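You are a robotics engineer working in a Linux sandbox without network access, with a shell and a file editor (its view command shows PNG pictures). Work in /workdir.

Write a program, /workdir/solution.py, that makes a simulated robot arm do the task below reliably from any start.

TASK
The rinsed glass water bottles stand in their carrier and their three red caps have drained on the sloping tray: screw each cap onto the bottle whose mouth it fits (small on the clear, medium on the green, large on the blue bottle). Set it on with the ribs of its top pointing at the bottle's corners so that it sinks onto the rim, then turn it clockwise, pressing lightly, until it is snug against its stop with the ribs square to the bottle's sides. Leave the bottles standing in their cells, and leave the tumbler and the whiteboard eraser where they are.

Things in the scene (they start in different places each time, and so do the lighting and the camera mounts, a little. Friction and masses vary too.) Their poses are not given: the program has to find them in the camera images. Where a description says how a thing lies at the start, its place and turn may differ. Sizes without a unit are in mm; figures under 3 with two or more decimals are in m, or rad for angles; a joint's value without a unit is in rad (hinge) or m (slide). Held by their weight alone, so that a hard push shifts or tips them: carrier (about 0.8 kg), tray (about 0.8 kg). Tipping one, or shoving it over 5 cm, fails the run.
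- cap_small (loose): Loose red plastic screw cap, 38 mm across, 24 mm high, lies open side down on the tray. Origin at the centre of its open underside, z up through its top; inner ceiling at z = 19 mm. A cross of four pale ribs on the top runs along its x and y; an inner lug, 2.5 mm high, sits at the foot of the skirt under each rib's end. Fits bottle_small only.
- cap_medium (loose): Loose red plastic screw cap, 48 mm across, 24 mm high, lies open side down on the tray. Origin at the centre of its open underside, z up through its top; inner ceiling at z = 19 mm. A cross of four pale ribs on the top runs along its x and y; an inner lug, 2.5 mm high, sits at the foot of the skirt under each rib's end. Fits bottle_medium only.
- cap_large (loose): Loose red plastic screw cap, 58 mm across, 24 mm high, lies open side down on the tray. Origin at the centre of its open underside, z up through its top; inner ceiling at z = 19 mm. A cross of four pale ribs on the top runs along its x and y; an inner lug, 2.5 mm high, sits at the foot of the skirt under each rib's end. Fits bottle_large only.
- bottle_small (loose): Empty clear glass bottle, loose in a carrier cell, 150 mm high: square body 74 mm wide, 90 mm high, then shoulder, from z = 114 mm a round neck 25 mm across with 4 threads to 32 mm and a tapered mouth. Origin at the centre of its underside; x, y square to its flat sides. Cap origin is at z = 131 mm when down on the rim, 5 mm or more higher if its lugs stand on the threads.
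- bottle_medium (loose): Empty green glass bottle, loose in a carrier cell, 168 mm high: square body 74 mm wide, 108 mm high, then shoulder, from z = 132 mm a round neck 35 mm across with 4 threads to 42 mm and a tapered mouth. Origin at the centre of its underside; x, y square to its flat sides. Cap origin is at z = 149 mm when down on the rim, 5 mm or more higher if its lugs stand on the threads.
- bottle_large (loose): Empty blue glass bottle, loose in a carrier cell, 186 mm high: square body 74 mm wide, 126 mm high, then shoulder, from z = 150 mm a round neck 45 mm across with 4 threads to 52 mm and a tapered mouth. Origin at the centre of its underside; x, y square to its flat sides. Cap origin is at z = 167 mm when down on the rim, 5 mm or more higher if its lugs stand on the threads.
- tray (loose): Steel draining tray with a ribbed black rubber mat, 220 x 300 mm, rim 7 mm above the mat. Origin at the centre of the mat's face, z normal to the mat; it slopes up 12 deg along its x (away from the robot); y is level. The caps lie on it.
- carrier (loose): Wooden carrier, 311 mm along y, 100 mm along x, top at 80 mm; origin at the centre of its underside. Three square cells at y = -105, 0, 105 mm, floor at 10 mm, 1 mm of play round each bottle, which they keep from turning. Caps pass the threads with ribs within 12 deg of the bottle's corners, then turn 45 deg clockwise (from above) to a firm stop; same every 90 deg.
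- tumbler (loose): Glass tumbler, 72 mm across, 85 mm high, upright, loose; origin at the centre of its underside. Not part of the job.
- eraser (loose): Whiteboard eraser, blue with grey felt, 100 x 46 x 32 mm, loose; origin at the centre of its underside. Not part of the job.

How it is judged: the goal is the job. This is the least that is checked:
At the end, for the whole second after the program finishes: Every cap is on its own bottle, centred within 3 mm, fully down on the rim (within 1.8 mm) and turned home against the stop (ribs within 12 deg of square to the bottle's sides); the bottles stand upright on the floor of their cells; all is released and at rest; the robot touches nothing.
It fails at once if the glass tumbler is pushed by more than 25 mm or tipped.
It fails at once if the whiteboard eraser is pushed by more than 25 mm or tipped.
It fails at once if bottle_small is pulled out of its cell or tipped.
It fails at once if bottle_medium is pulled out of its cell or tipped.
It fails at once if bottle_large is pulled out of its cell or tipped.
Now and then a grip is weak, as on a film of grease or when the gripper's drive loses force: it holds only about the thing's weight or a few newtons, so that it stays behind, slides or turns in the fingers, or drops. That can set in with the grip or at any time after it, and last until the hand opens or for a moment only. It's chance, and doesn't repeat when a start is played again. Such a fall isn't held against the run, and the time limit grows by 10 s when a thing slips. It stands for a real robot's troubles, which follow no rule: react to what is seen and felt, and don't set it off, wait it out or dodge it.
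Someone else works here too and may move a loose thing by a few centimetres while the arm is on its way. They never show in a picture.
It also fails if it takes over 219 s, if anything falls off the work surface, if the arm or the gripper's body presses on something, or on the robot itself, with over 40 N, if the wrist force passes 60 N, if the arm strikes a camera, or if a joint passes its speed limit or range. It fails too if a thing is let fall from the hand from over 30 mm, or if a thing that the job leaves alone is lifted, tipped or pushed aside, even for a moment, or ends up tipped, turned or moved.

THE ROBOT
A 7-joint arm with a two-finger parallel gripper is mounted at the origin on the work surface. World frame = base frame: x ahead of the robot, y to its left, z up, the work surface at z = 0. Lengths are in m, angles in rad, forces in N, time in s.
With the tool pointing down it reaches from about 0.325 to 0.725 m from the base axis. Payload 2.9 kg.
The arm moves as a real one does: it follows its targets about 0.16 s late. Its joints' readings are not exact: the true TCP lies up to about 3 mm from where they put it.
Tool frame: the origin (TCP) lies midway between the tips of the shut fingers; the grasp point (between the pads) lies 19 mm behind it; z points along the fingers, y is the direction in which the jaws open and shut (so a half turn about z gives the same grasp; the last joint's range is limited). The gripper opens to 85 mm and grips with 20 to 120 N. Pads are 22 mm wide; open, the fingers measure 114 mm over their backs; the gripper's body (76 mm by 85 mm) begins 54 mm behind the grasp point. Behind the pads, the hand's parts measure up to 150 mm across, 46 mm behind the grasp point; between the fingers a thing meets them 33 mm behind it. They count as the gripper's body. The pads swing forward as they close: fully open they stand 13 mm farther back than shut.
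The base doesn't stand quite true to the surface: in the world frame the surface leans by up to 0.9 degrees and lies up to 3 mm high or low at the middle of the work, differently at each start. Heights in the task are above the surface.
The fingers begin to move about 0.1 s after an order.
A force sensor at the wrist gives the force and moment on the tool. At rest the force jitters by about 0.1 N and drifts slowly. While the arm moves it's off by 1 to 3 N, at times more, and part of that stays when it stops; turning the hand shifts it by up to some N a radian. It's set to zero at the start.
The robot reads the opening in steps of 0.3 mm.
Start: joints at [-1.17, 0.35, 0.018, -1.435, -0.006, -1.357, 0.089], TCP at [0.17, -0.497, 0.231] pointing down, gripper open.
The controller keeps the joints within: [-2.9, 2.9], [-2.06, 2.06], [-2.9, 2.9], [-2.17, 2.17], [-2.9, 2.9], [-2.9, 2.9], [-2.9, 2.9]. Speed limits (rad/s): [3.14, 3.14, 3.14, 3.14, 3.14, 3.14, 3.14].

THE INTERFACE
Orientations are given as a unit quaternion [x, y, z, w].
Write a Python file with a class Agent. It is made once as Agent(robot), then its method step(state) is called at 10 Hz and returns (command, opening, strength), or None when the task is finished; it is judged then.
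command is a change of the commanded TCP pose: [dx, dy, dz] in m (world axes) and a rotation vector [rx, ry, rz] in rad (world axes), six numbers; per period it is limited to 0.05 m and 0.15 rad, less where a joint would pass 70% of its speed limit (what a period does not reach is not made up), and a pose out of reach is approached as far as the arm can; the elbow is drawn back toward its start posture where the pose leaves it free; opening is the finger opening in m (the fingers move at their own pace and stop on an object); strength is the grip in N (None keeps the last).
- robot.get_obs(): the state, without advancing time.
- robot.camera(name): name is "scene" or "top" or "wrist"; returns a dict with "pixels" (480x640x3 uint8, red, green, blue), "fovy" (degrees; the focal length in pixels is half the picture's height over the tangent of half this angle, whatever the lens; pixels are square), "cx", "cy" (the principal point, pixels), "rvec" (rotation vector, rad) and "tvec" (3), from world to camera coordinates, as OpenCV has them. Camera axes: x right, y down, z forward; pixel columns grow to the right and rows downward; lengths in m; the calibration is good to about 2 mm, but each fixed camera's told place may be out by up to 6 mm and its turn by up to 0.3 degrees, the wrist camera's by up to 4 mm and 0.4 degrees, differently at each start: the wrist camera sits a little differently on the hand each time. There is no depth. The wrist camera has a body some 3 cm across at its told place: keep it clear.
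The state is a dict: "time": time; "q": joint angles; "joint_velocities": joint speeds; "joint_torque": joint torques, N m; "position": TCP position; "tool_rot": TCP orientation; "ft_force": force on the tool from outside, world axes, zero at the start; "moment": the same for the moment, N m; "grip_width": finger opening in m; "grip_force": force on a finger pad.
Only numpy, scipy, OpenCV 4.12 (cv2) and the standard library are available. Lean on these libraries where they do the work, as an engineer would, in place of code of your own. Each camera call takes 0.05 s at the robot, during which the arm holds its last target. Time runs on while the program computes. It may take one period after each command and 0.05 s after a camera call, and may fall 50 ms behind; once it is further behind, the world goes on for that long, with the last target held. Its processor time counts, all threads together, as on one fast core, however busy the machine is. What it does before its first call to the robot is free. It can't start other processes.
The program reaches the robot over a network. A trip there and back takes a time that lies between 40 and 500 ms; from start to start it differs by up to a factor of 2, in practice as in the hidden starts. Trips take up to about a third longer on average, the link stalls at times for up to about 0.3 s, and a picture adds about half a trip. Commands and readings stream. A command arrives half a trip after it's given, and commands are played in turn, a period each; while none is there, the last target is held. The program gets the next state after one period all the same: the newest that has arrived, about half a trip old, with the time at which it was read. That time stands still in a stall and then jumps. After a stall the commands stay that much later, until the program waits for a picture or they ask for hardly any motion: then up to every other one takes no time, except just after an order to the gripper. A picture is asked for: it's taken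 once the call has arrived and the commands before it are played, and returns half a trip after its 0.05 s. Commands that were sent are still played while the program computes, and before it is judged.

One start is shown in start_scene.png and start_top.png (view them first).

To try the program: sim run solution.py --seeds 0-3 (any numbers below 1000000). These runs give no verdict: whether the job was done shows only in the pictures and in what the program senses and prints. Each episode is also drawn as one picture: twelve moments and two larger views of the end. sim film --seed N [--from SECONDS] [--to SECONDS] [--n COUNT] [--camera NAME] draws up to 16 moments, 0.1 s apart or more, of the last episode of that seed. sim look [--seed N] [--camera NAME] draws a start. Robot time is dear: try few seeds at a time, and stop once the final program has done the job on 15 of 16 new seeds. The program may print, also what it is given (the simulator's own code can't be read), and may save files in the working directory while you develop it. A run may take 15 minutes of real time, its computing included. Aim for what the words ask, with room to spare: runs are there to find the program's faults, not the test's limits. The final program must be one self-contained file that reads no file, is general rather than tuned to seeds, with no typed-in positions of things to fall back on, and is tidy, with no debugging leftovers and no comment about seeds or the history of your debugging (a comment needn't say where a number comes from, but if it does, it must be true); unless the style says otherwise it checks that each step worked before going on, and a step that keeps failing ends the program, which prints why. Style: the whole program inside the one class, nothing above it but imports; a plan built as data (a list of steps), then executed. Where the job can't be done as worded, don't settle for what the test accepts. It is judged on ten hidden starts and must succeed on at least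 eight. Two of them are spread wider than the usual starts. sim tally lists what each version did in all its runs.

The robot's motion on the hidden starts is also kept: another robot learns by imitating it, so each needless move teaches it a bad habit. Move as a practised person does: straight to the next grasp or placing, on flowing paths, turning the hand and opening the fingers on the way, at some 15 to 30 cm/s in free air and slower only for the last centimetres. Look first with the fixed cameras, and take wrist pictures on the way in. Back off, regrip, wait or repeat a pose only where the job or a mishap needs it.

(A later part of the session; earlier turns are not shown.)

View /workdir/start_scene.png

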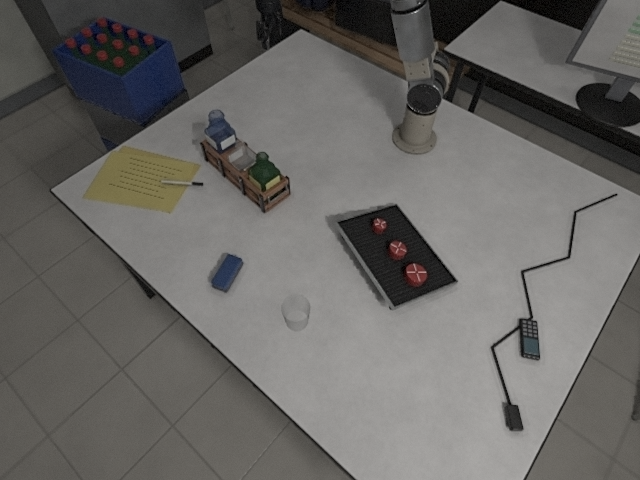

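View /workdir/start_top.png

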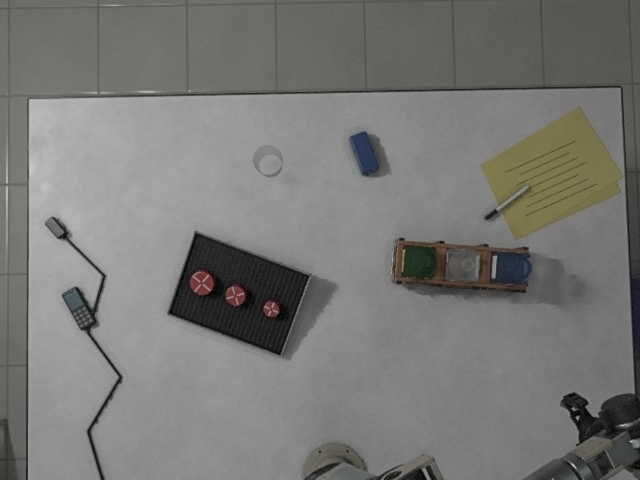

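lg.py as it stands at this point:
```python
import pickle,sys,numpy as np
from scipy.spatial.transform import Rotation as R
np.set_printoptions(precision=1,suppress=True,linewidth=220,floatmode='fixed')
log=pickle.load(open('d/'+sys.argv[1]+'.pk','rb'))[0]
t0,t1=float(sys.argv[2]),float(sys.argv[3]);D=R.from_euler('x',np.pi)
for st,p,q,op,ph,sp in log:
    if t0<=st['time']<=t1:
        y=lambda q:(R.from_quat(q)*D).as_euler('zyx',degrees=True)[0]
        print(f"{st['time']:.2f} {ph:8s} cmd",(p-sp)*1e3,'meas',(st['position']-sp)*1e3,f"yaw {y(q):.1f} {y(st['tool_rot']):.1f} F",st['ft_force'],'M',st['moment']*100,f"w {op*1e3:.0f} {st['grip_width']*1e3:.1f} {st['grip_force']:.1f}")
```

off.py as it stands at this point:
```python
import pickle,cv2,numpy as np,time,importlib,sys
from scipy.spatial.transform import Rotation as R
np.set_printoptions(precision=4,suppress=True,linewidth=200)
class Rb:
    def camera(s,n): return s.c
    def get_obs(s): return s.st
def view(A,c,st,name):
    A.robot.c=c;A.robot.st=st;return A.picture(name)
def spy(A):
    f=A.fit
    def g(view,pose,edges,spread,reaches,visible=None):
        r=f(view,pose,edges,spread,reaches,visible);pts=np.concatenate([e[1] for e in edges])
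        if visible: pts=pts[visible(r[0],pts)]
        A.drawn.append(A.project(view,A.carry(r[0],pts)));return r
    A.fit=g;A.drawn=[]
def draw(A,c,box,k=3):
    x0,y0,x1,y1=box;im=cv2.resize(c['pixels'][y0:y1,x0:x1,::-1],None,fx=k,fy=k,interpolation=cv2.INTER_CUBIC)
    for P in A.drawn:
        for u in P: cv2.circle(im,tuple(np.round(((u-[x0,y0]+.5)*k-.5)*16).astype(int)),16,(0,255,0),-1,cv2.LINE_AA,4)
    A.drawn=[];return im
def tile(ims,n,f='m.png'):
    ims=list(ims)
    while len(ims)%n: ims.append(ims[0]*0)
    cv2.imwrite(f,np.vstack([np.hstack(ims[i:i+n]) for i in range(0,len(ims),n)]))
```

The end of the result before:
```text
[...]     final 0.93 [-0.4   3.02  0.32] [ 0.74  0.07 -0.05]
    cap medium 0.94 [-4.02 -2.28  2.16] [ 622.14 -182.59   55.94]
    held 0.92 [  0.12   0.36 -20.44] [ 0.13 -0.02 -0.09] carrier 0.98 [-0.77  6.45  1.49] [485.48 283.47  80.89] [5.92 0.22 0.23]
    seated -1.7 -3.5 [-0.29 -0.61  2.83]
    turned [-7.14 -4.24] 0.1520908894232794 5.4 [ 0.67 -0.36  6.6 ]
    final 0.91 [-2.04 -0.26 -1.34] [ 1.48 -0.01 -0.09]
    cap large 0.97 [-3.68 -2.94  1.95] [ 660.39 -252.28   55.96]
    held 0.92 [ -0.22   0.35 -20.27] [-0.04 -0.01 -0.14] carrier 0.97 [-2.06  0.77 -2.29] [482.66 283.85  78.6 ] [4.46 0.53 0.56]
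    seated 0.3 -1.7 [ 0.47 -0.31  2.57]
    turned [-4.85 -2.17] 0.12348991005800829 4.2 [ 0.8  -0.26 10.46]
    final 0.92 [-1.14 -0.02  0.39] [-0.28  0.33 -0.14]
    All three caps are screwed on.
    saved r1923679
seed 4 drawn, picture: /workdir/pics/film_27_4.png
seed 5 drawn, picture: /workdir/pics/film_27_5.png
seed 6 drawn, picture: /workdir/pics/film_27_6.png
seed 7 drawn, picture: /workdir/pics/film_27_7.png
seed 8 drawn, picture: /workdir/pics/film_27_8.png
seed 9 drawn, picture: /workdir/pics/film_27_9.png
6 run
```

```bash
cd /workdir; python3 pl.py r1914295 9 47; cp m.png m2.png; python3 lg.py r1921556 4.5 9 | cut -c1-120;python3 lg.py r1921556 10 16.5 | cut -c1-120; python3 - <<'E'
from off import *
np.set_printoptions(precision=1)
for n in 'r1911527 r1910494 r1912434 r1914295 r1921556 r1923679'.split():
    log,pics=pickle.load(open(f'd/{n}.pk','rb'))
    print(n,[ (p['phase'][:2],np.abs(p['st']['joint_velocities']).max().round(2).item()) for p in pics])
    prev=None
    for i,l in enumerate(log):
        if l[4]=='seat':
            h=l[0]['position'][2]-l[5][2]
            if h<0.016 and prev!=tuple(l[5]): prev=tuple(l[5]);print('    err at 16',(l[0]['position']-l[1])[:2]*1e3,l[0]['ft_force'])
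E
```

View /workdir/m2.png

```text
4.62 approach cmd [518.3 164.7 115.5] meas [421.2 -35.7 193.6] yaw -71.2 -71.5 F [0.5 0.5 0.9] M [ 3.9 11.2 -0.9] w 58 5
4.72 approach cmd [530.0 186.9 107.4] meas [429.7 -10.6 185.0] yaw -71.2 -71.5 F [-0.3  0.2 -1.0] M [ 2.8  9.7 -0.0] w 5
4.83 approach cmd [541.1 208.0  99.7] meas [439.1  12.0 176.7] yaw -71.2 -71.5 F [0.7 0.6 0.9] M [ 1.1  8.8 -0.2] w 58 5
4.93 approach cmd [550.8 226.4  93.0] meas [447.8  35.5 165.3] yaw -71.2 -71.5 F [-0.9  0.8  0.2] M [ 2.9 14.2  0.1] w 5
5.03 approach cmd [558.2 240.3  87.9] meas [459.2  57.3 157.1] yaw -71.2 -71.5 F [-0.4 -0.2  0.2] M [ 4.3 10.3  0.5] w 5
5.06 approach cmd [562.8 249.1  84.7] meas [462.1  62.8 155.1] yaw -71.2 -71.5 F [-0.6  0.1  0.1] M [ 4.6 10.8 -1.6] w 5
5.16 approach cmd [565.1 253.4  83.2] meas [473.9  84.3 147.2] yaw -71.2 -71.6 F [ 0.6 -0.1 -0.2] M [ 3.5 11.5 -0.1] w 5
5.30 approach cmd [565.9 254.9  82.6] meas [491.1 113.3 135.8] yaw -71.2 -71.9 F [-0.5 -0.1 -0.1] M [ 0.6 10.7 -1.2] w 5
5.40 approach cmd [566.0 255.2  82.5] meas [503.6 134.7 127.9] yaw -71.2 -72.0 F [-0.3 -0.6 -0.6] M [ 3.4 12.7  0.7] w 5
5.53 grasp    cmd [567.0 249.8  84.7] meas [519.8 163.4 117.3] yaw -71.6 -72.1 F [-0.4 -0.6 -1.0] M [ 3.3 13.4 -0.3] w 5
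6.53 grasp    cmd [567.1 252.6  82.3] meas [566.9 249.0  85.7] yaw -71.6 -71.5 F [-0.1 -0.0 -0.1] M [ 4.0 14.1  1.2] w 5
6.63 grasp    cmd [567.4 256.7  77.7] meas [566.5 250.0  85.6] yaw -71.6 -71.5 F [-0.0  0.2 -0.1] M [ 2.0 15.6  0.1] w 5
6.73 grasp    cmd [568.2 260.5  71.1] meas [566.2 250.7  85.6] yaw -71.6 -71.4 F [ 0.0  0.1 -0.1] M [ 3.4 15.2 -2.1] w 5
6.81 grasp    cmd [569.5 262.3  63.2] meas [566.0 251.1  85.5] yaw -71.6 -71.3 F [-0.1 -0.0 -0.2] M [ 3.8 14.9 -0.7] w 5
6.89 grasp    cmd [571.2 262.5  54.5] meas [565.9 251.4  85.5] yaw -71.6 -71.3 F [ 0.2 -0.0 -0.0] M [ 2.8 14.7  0.4] w 5
7.06 grasp    cmd [572.9 262.2  46.4] meas [565.4 253.0  84.5] yaw -71.6 -71.3 F [ 0.1  0.3 -0.3] M [ 2.1 13.2  0.7] w 5
7.15 grasp    cmd [574.2 262.0  40.0] meas [565.3 254.3  82.7] yaw -71.6 -71.3 F [-0.1  0.0  0.4] M [ 3.1 12.8 -0.7] w 5
7.24 grasp    cmd [575.0 261.9  36.3] meas [565.8 257.3  79.6] yaw -71.6 -71.2 F [ 0.0 -0.4 -0.1] M [ 1.6 15.2 -1.1] w 5
7.36 grasp    cmd [575.3 261.8  34.9] meas [565.8 262.4  73.9] yaw -71.6 -71.1 F [-0.3  0.0 -0.3] M [ 3.7 14.0 -1.4] w 5
7.46 grasp    cmd [575.3 261.8  34.7] meas [565.9 266.8  68.7] yaw -71.6 -70.9 F [-0.1  0.1  0.5] M [ 2.1 13.7  1.1] w 5
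7.50 grasp    cmd [575.3 261.8  34.7] meas [565.7 268.9  66.2] yaw -71.6 -70.8 F [0.0 0.5 1.2] M [ 1.8 13.9 -0.6] w 0 57
7.59 grasp    cmd [575.3 261.8  34.7] meas [565.6 273.3  59.7] yaw -71.6 -70.5 F [ 0.5 -0.1  0.7] M [ 0.3 13.1 -0.2] w 0
7.77 grasp    cmd [575.3 261.8  34.7] meas [569.9 268.8  47.1] yaw -71.6 -71.0 F [0.3 0.8 0.2] M [ 1.7 11.7 -0.3] w 0 57
7.85 grasp    cmd [575.3 261.8  34.7] meas [571.9 265.8  42.0] yaw -71.6 -71.3 F [-0.3  0.3 -0.2] M [ 2.4 16.5  0.2] w 0
7.93 grasp    cmd [575.3 261.8  34.7] meas [574.0 263.6  38.6] yaw -71.6 -71.5 F [ 0.1 -0.1 -0.2] M [ 3.7 12.7  0.1] w 0
8.06 grasp    cmd [575.3 261.8  34.7] meas [575.0 262.6  35.8] yaw -71.6 -71.5 F [ 0.2 -0.3 -0.1] M [-0.0 15.3 -0.2] w 0
8.16 grasp    cmd [575.3 261.8  34.7] meas [574.0 265.5  34.9] yaw -71.6 -71.3 F [-0.0 -0.2 -0.2] M [ 2.7 13.3 -0.2] w 0
8.20 grasp    cmd [575.3 261.8  34.7] meas [573.6 266.5  34.7] yaw -71.6 -71.2 F [-0.0 -0.3  0.1] M [ 0.9 14.3  0.1] w 0
8.24 grasp    cmd [575.3 261.8  34.7] meas [573.2 267.5  34.6] yaw -71.6 -71.1 F [ 0.0  0.1 -0.1] M [ 2.3 14.7 -1.1] w 0
8.34 bring    cmd [574.9 261.9  36.6] meas [572.5 269.4  34.7] yaw -71.6 -70.9 F [0.5 0.3 0.0] M [ 1.4  9.9 -0.2] w 0 36
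8.55 bring    cmd [573.9 262.1  41.6] meas [572.6 269.4  34.7] yaw -71.6 -70.9 F [-1.7  1.9  2.7] M [26.1 35.2  4.5] w 0
8.63 bring    cmd [571.9 261.3  51.2] meas [573.1 268.6  34.8] yaw -71.6 -71.0 F [-1.3  2.1  3.0] M [30.6 28.7  5.6] w 0
8.76 bring    cmd [569.0 256.4  64.2] meas [573.8 267.4  34.8] yaw -71.6 -71.1 F [-0.9  2.5  3.0] M [33.8 21.0  7.1] w 0
8.86 bring    cmd [565.6 244.3  77.8] meas [574.1 266.9  34.8] yaw -71.7 -71.0 F [-1.0  2.5  3.7] M [33.9 19.2  6.4] w 0
8.94 bring    cmd [562.3 225.1  90.2] meas [574.2 266.7  34.8] yaw -71.7 -71.0 F [-1.1  2.6  4.0] M [34.9 21.4  7.2] w 0
10.07 bring    cmd [523.6 -63.6 219.4] meas [552.2 140.2 134.6] yaw -72.9 -71.4 F [0.0 0.1 0.2] M [ 2.6 12.3  0.8] w 0 3
10.22 bring    cmd [520.3 -88.6 226.1] meas [547.2 101.8 150.8] yaw -73.0 -71.7 F [ 0.7 -0.1  0.3] M [ 0.9  7.0 -0.2] w 
10.35 bring    cmd [ 516.8 -114.3  229.2] meas [540.9  72.6 159.8] yaw -73.1 -72.0 F [ 0.3  0.4 -1.0] M [ 1.0 13.0  0.5]
10.45 bring    cmd [ 513.3 -140.6  230.0] meas [537.4  50.3 169.7] yaw -73.1 -72.0 F [ 0.1  0.2 -0.4] M [3.4 8.4 1.2] w 
10.55 bring    cmd [ 509.8 -166.7  230.0] meas [534.2  27.6 180.4] yaw -73.2 -71.9 F [-0.2  0.5 -0.6] M [ 2.6  8.1 -0.3]
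10.65 bring    cmd [ 506.5 -191.6  230.0] meas [530.9   4.5 191.2] yaw -73.3 -71.9 F [0.1 0.7 0.3] M [4.2 6.6 0.8] w 0 3
10.75 bring    cmd [ 503.6 -213.2  229.9] meas [527.7 -19.1 201.9] yaw -73.3 -72.0 F [ 0.5  0.3 -0.4] M [2.2 5.6 0.1] w 
10.82 bring    cmd [ 501.5 -229.1  229.2] meas [525.3 -37.1 209.5] yaw -73.4 -72.0 F [-0.3  0.5  0.0] M [ 1.2  5.4 -1.1]
10.93 bring    cmd [ 500.3 -238.1  227.8] meas [522.0 -61.4 218.7] yaw -73.4 -72.1 F [-1.1  0.3 -0.7] M [2.4 5.5 0.6] w 
11.02 bring    cmd [ 499.8 -241.6  226.2] meas [519.0 -84.4 226.9] yaw -73.4 -72.2 F [0.3 0.7 0.1] M [ 1.9  6.3 -0.8] w 
11.02 bring    cmd [ 499.7 -242.4  225.3] meas [519.0 -84.4 226.9] yaw -73.4 -72.2 F [0.3 0.7 0.1] M [ 1.9  6.3 -0.8] w 
11.24 bring    cmd [ 499.7 -242.4  225.0] meas [ 511.3 -141.5  233.4] yaw -73.4 -72.3 F [-0.3  0.6 -0.6] M [-0.7  2.6 -0
11.34 lower    cmd [ 499.7 -236.2  224.2] meas [ 507.8 -167.0  233.9] yaw -72.8 -72.4 F [ 0.3 -0.9 -0.4] M [-0.5  1.1 -0
12.22 lower    cmd [ 500.8 -240.0  222.9] meas [ 499.5 -233.9  224.7] yaw -72.8 -72.6 F [ 0.2  0.7 -0.3] M [1.7 0.7 0.2]
12.32 lower    cmd [ 502.7 -246.3  220.8] meas [ 499.0 -235.2  224.7] yaw -73.0 -72.8 F [-0.1  0.5 -0.1] M [-0.3  1.0 -0
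12.51 lower    cmd [ 505.1 -254.5  218.1] meas [ 497.7 -238.0  224.7] yaw -73.1 -73.0 F [ 0.1  0.2 -0.2] M [-0.1  0.5 -1
12.65 lower    cmd [ 507.7 -263.1  215.2] meas [ 497.2 -239.6  224.7] yaw -73.4 -73.2 F [-0.0  0.1 -0.1] M [ 0.8 -0.4 -0
12.75 lower    cmd [ 510.0 -271.0  211.6] meas [ 497.0 -240.4  224.7] yaw -73.6 -73.3 F [ 0.2  0.2 -0.2] M [ 1.5  1.0 -1
12.85 lower    cmd [ 511.7 -276.6  206.3] meas [ 496.8 -241.0  224.6] yaw -73.9 -73.4 F [-0.0  0.2 -0.1] M [ 0.2  3.3 -0
12.94 lower    cmd [ 512.5 -279.4  198.8] meas [ 497.2 -242.0  224.3] yaw -74.1 -73.4 F [ 0.2  0.6 -0.2] M [0.5 1.5 0.9]
13.04 lower    cmd [ 512.7 -280.0  189.7] meas [ 498.8 -243.7  223.3] yaw -74.4 -73.3 F [ 0.1  0.2 -0.6] M [0.1 1.5 0.5]
13.16 lower    cmd [ 512.7 -280.0  180.5] meas [ 502.0 -247.3  221.3] yaw -74.6 -73.1 F [ 0.5  0.5 -0.1] M [1.3 0.7 0.3]
13.26 lower    cmd [ 512.7 -280.0  172.8] meas [ 505.4 -252.6  218.8] yaw -74.7 -73.1 F [ 0.6  1.2 -0.6] M [ 5.0 -2.9 -1
13.35 lower    cmd [ 512.7 -280.0  167.9] meas [ 506.8 -261.8  216.2] yaw -74.7 -73.4 F [ 0.0  0.1 -0.3] M [-0.2 -0.2 -0
13.46 lower    cmd [ 512.7 -280.0  165.9] meas [ 507.9 -271.8  212.3] yaw -74.8 -73.9 F [-0.0  0.3  0.1] M [ 0.1  1.0 -0
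13.56 seat     cmd [ 0.0  0.0 21.2] meas [-4.8 -0.5 64.9] yaw -74.8 -74.5 F [ 0.7 -0.1  0.0] M [-0.0 -1.3 -0.3] w 0 36.2
13.62 seat     cmd [-0.0 -0.0 19.0] meas [-4.8 -4.2 61.3] yaw -74.8 -74.8 F [-0.9 -0.6  0.2] M [-5.5 10.2  1.9] w 0 36.2
13.68 seat     cmd [-0.0 -0.0 16.8] meas [-1.6 -4.8 57.7] yaw -74.8 -74.7 F [ 0.3  1.0 -0.5] M [ 6.0 -1.0 -0.0] w 0 36.2
13.78 seat     cmd [ 0.0 -0.0 14.6] meas [ 1.3 -5.5 50.2] yaw -74.8 -74.7 F [0.6 0.8 0.4] M [-0.1 -1.6  0.6] w 0 36.2 25
13.95 seat     cmd [ 0.0 -0.0 12.4] meas [ 0.3 -4.3 35.3] yaw -74.8 -74.9 F [-0.1  0.5 -0.5] M [0.1 1.0 0.6] w 0 36.2 25
14.03 seat     cmd [ 0.0 -0.0 10.2] meas [-0.1 -4.0 30.0] yaw -74.8 -75.0 F [-0.3  0.5 -0.3] M [1.0 1.5 0.4] w 0 36.2 25
14.16 seat     cmd [ 0.0 -0.0  8.0] meas [-0.4 -3.7 25.2] yaw -74.8 -75.0 F [-0.3 -0.0 -0.4] M [ 0.8  0.8 -0.3] w 0 36.2
14.26 seat     cmd [ 0.0 -0.0  5.8] meas [-0.6 -3.7 22.5] yaw -74.8 -75.1 F [ 0.2  0.2 -0.2] M [0.5 0.8 0.7] w 0 36.2 25
14.31 seat     cmd [ 0.0 -0.0  3.6] meas [-0.6 -3.7 21.3] yaw -74.8 -75.1 F [ 0.2  0.2 -0.1] M [1.1 1.2 0.4] w 0 36.2 25
14.38 seat     cmd [ 0.0 -0.0  2.0] meas [-0.7 -3.7 19.5] yaw -74.8 -75.1 F [ 0.4  0.4 -0.2] M [ 1.8 -0.7 -0.6] w 0 36.2
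14.56 seat     cmd [ 0.0 -0.0  1.0] meas [-0.1 -2.5 15.7] yaw -74.8 -75.0 F [0.4 1.1 0.6] M [11.6 -9.6  0.4] w 0 36.2 24
14.66 seat     cmd [ 0.0 -0.0  0.4] meas [ 0.4 -0.8 13.3] yaw -74.8 -74.8 F [-0.2  0.4  1.0] M [2.2 2.5 0.7] w 0 36.2 25
14.72 seat     cmd [0.0 0.0 0.0] meas [ 0.7  0.3 11.7] yaw -74.8 -74.7 F [ 0.8  1.1 -0.6] M [ 7.4 -3.9 -0.6] w 0 36.2 25
14.82 seat     cmd [ 0.0  0.0 -0.2] meas [ 0.0 -1.1  9.4] yaw -74.8 -74.8 F [ 0.1  1.1 -0.3] M [11.2 -3.1  1.1] w 0 36.2
14.97 seat     cmd [ 0.0  0.1 -0.5] meas [ 0.1 -2.8  7.2] yaw -74.8 -75.0 F [0.5 1.1 2.4] M [14.5 -8.3  0.5] w 0 36.2 25
15.01 seat     cmd [ 0.0  0.1 -0.7] meas [-0.2 -2.8  6.4] yaw -74.8 -75.0 F [0.2 1.8 1.8] M [ 28.4 -11.2  -0.5] w 0 36.2
15.07 seat     cmd [ 0.1  0.3 -1.0] meas [-0.6 -2.3  4.8] yaw -74.8 -75.0 F [0.8 2.3 0.2] M [ 36.5 -14.2   0.9] w 0 36.2
15.18 seat     cmd [ 0.1  0.5 -1.2] meas [-0.7 -2.2  2.9] yaw -74.8 -75.0 F [1.0 2.5 0.4] M [ 44.2 -16.6   0.5] w 0 36.2
15.36 turn     cmd [0.3 1.1 1.0] meas [-1.0 -2.4  1.5] yaw -75.9 -75.0 F [-0.0  4.7  5.3] M [78.0 -2.2  1.3] w 0 36.2 25
15.37 turn     cmd [0.5 1.4 1.1] meas [-1.0 -2.4  1.5] yaw -78.2 -75.0 F [-0.1  4.7  5.5] M [77.6  0.4  2.0] w 0 36.2 25
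15.47 turn     cmd [0.9 1.8 1.2] meas [-0.9 -2.5  1.4] yaw -81.6 -75.0 F [-0.8  5.6  8.7] M [94.4 13.9  0.1] w 0 36.2 25
15.66 turn     cmd [1.2 2.1 1.5] meas [-0.8 -2.5  1.2] yaw -85.7 -75.0 F [-1.8  6.4 12.5] M [104.4  26.9  -0.6] w 0 36.2
15.73 turn     cmd [1.6 2.4 1.8] meas [-0.8 -2.6  1.2] yaw -89.7 -75.0 F [-2.1  6.6 13.8] M [108.5  33.5   0.8] w 0 36.2
15.83 turn     cmd [1.8 2.7 2.1] meas [-0.7 -2.6  1.1] yaw -93.7 -75.0 F [-2.3  6.9 15.9] M [109.5  39.5   0.4] w 0 36.2
15.96 turn     cmd [2.1 3.0 2.4] meas [-0.7 -2.6  1.0] yaw -97.7 -75.1 F [-2.7  7.0 17.5] M [113.6  46.2  -1.5] w 0 36.2
16.06 turn     cmd [2.5 3.2 2.7] meas [-0.6 -2.5  1.0] yaw -101.7 -75.6 F [-1.4  6.6 16.6] M [106.7  21.7   0.9] w 0 36.
16.06 turn     cmd [2.8 3.3 3.0] meas [-0.6 -2.5  1.0] yaw -105.7 -75.6 F [-1.4  6.6 16.6] M [106.7  21.7   0.9] w 0 36.
16.16 turn     cmd [3.3 3.5 3.3] meas [-0.4 -2.4  1.0] yaw -109.7 -77.0 F [-0.1  5.1 15.2] M [79.6  1.2  4.8] w 0 36.2 2
16.31 turn     cmd [3.9 3.6 3.5] meas [-0.4 -2.1  1.1] yaw -113.7 -80.9 F [ 1.8  4.9 11.1] M [ 79.4 -43.4   6.7] w 0 36.
16.46 turn     cmd [4.3 3.7 3.6] meas [ 0.4 -1.8  1.1] yaw -117.2 -86.4 F [1.8 5.4 9.0] M [ 72.5 -39.0   3.0] w 0 36.2 2
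r1911527 [('su', 0.0), ('su', 0.0), ('ap', 0.08), ('br', 0.01), ('re', 0.01), ('ap', 0.02), ('br', 0.03), ('re', 0.01), ('ap', 0.02), ('br', 0.02), ('re', 0.01)]
    err at 16 [-0.3 -2.5] [0.  0.1 0.8]
    err at 16 [ 0.  -2.9] [ 0.  -0.7  0.3]
    err at 16 [ 0.3 -1.1] [0.5 0.2 0.3]
r1910494 [('su', 0.0), ('su', 0.0), ('ap', 0.04), ('br', 0.02), ('re', 0.05), ('ap', 0.05), ('br', 0.02), ('re', 0.01), ('ap', 0.03), ('br', 0.01), ('re', 0.01)]
    err at 16 [-0.   0.3] [ 0.1 -0.6 -0.1]
    err at 16 [ 0. -1.] [ 0.1 -0.7 -0.1]
    err at 16 [ 0.3 -0.8] [ 0.2 -0.8 -0.4]
r1912434 [('su', 0.0), ('su', 0.0), ('ap', 0.03), ('br', 0.01), ('re', 0.0), ('ap', 0.02), ('br', 0.01), ('re', 0.0), ('ap', 0.01), ('br', 0.01), ('re', 0.01)]
    err at 16 [-0.4  0.2] [ 0.  -0.2 -0.2]
    err at 16 [-0.1 -0. ] [-0.3  0.1 -0.4]
    err at 16 [0.1 0.3] [-0.1 -0.2 -0.5]
r1914295 [('su', 0.0), ('su', 0.0), ('ap', 0.01), ('br', 0.01), ('re', 0.0), ('ap', 0.02), ('ap', 0.02), ('br', 0.01), ('re', 0.0), ('ap', 0.03), ('br', 0.01), ('re', 0.0)]
    err at 16 [ 0.6 -0.2] [-0.3 -0.   0.5]
    err at 16 [ 0.2 -0.3] [ 0.1 -0.7  0.5]
    err at 16 [-0.1 -0.1] [-0.2 -0.6 -0.2]
r1921556 [('su', 0.0), ('su', 0.0), ('ap', 0.01), ('br', 0.04), ('re', 0.0), ('ap', 0.01), ('br', 0.01), ('re', 0.02), ('ap', 0.02), ('br', 0.03), ('re', 0.01)]
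    err at 16 [-0.1 -2.5] [0.4 1.1 0.6]
    err at 16 [0.5 0.5] [ 0.1  0.6 -0.5]
    err at 16 [0.4 0.1] [-0.3 -0.1 -0.3]
r1923679 [('su', 0.0), ('su', 0.0), ('ap', 0.02), ('br', 0.01), ('re', 0.0), ('ap', 0.01), ('br', 0.0), ('re', 0.0), ('ap', 0.01), ('br', 0.01), ('re', 0.01)]
    err at 16 [-0.1  4.1] [-0.4 -0.5  3.3]
    err at 16 [ 0.4 -1.2] [-0.8 -0.   0. ]
    err at 16 [ 0.2 -0.6] [-1.  -0.3  0.1]
```

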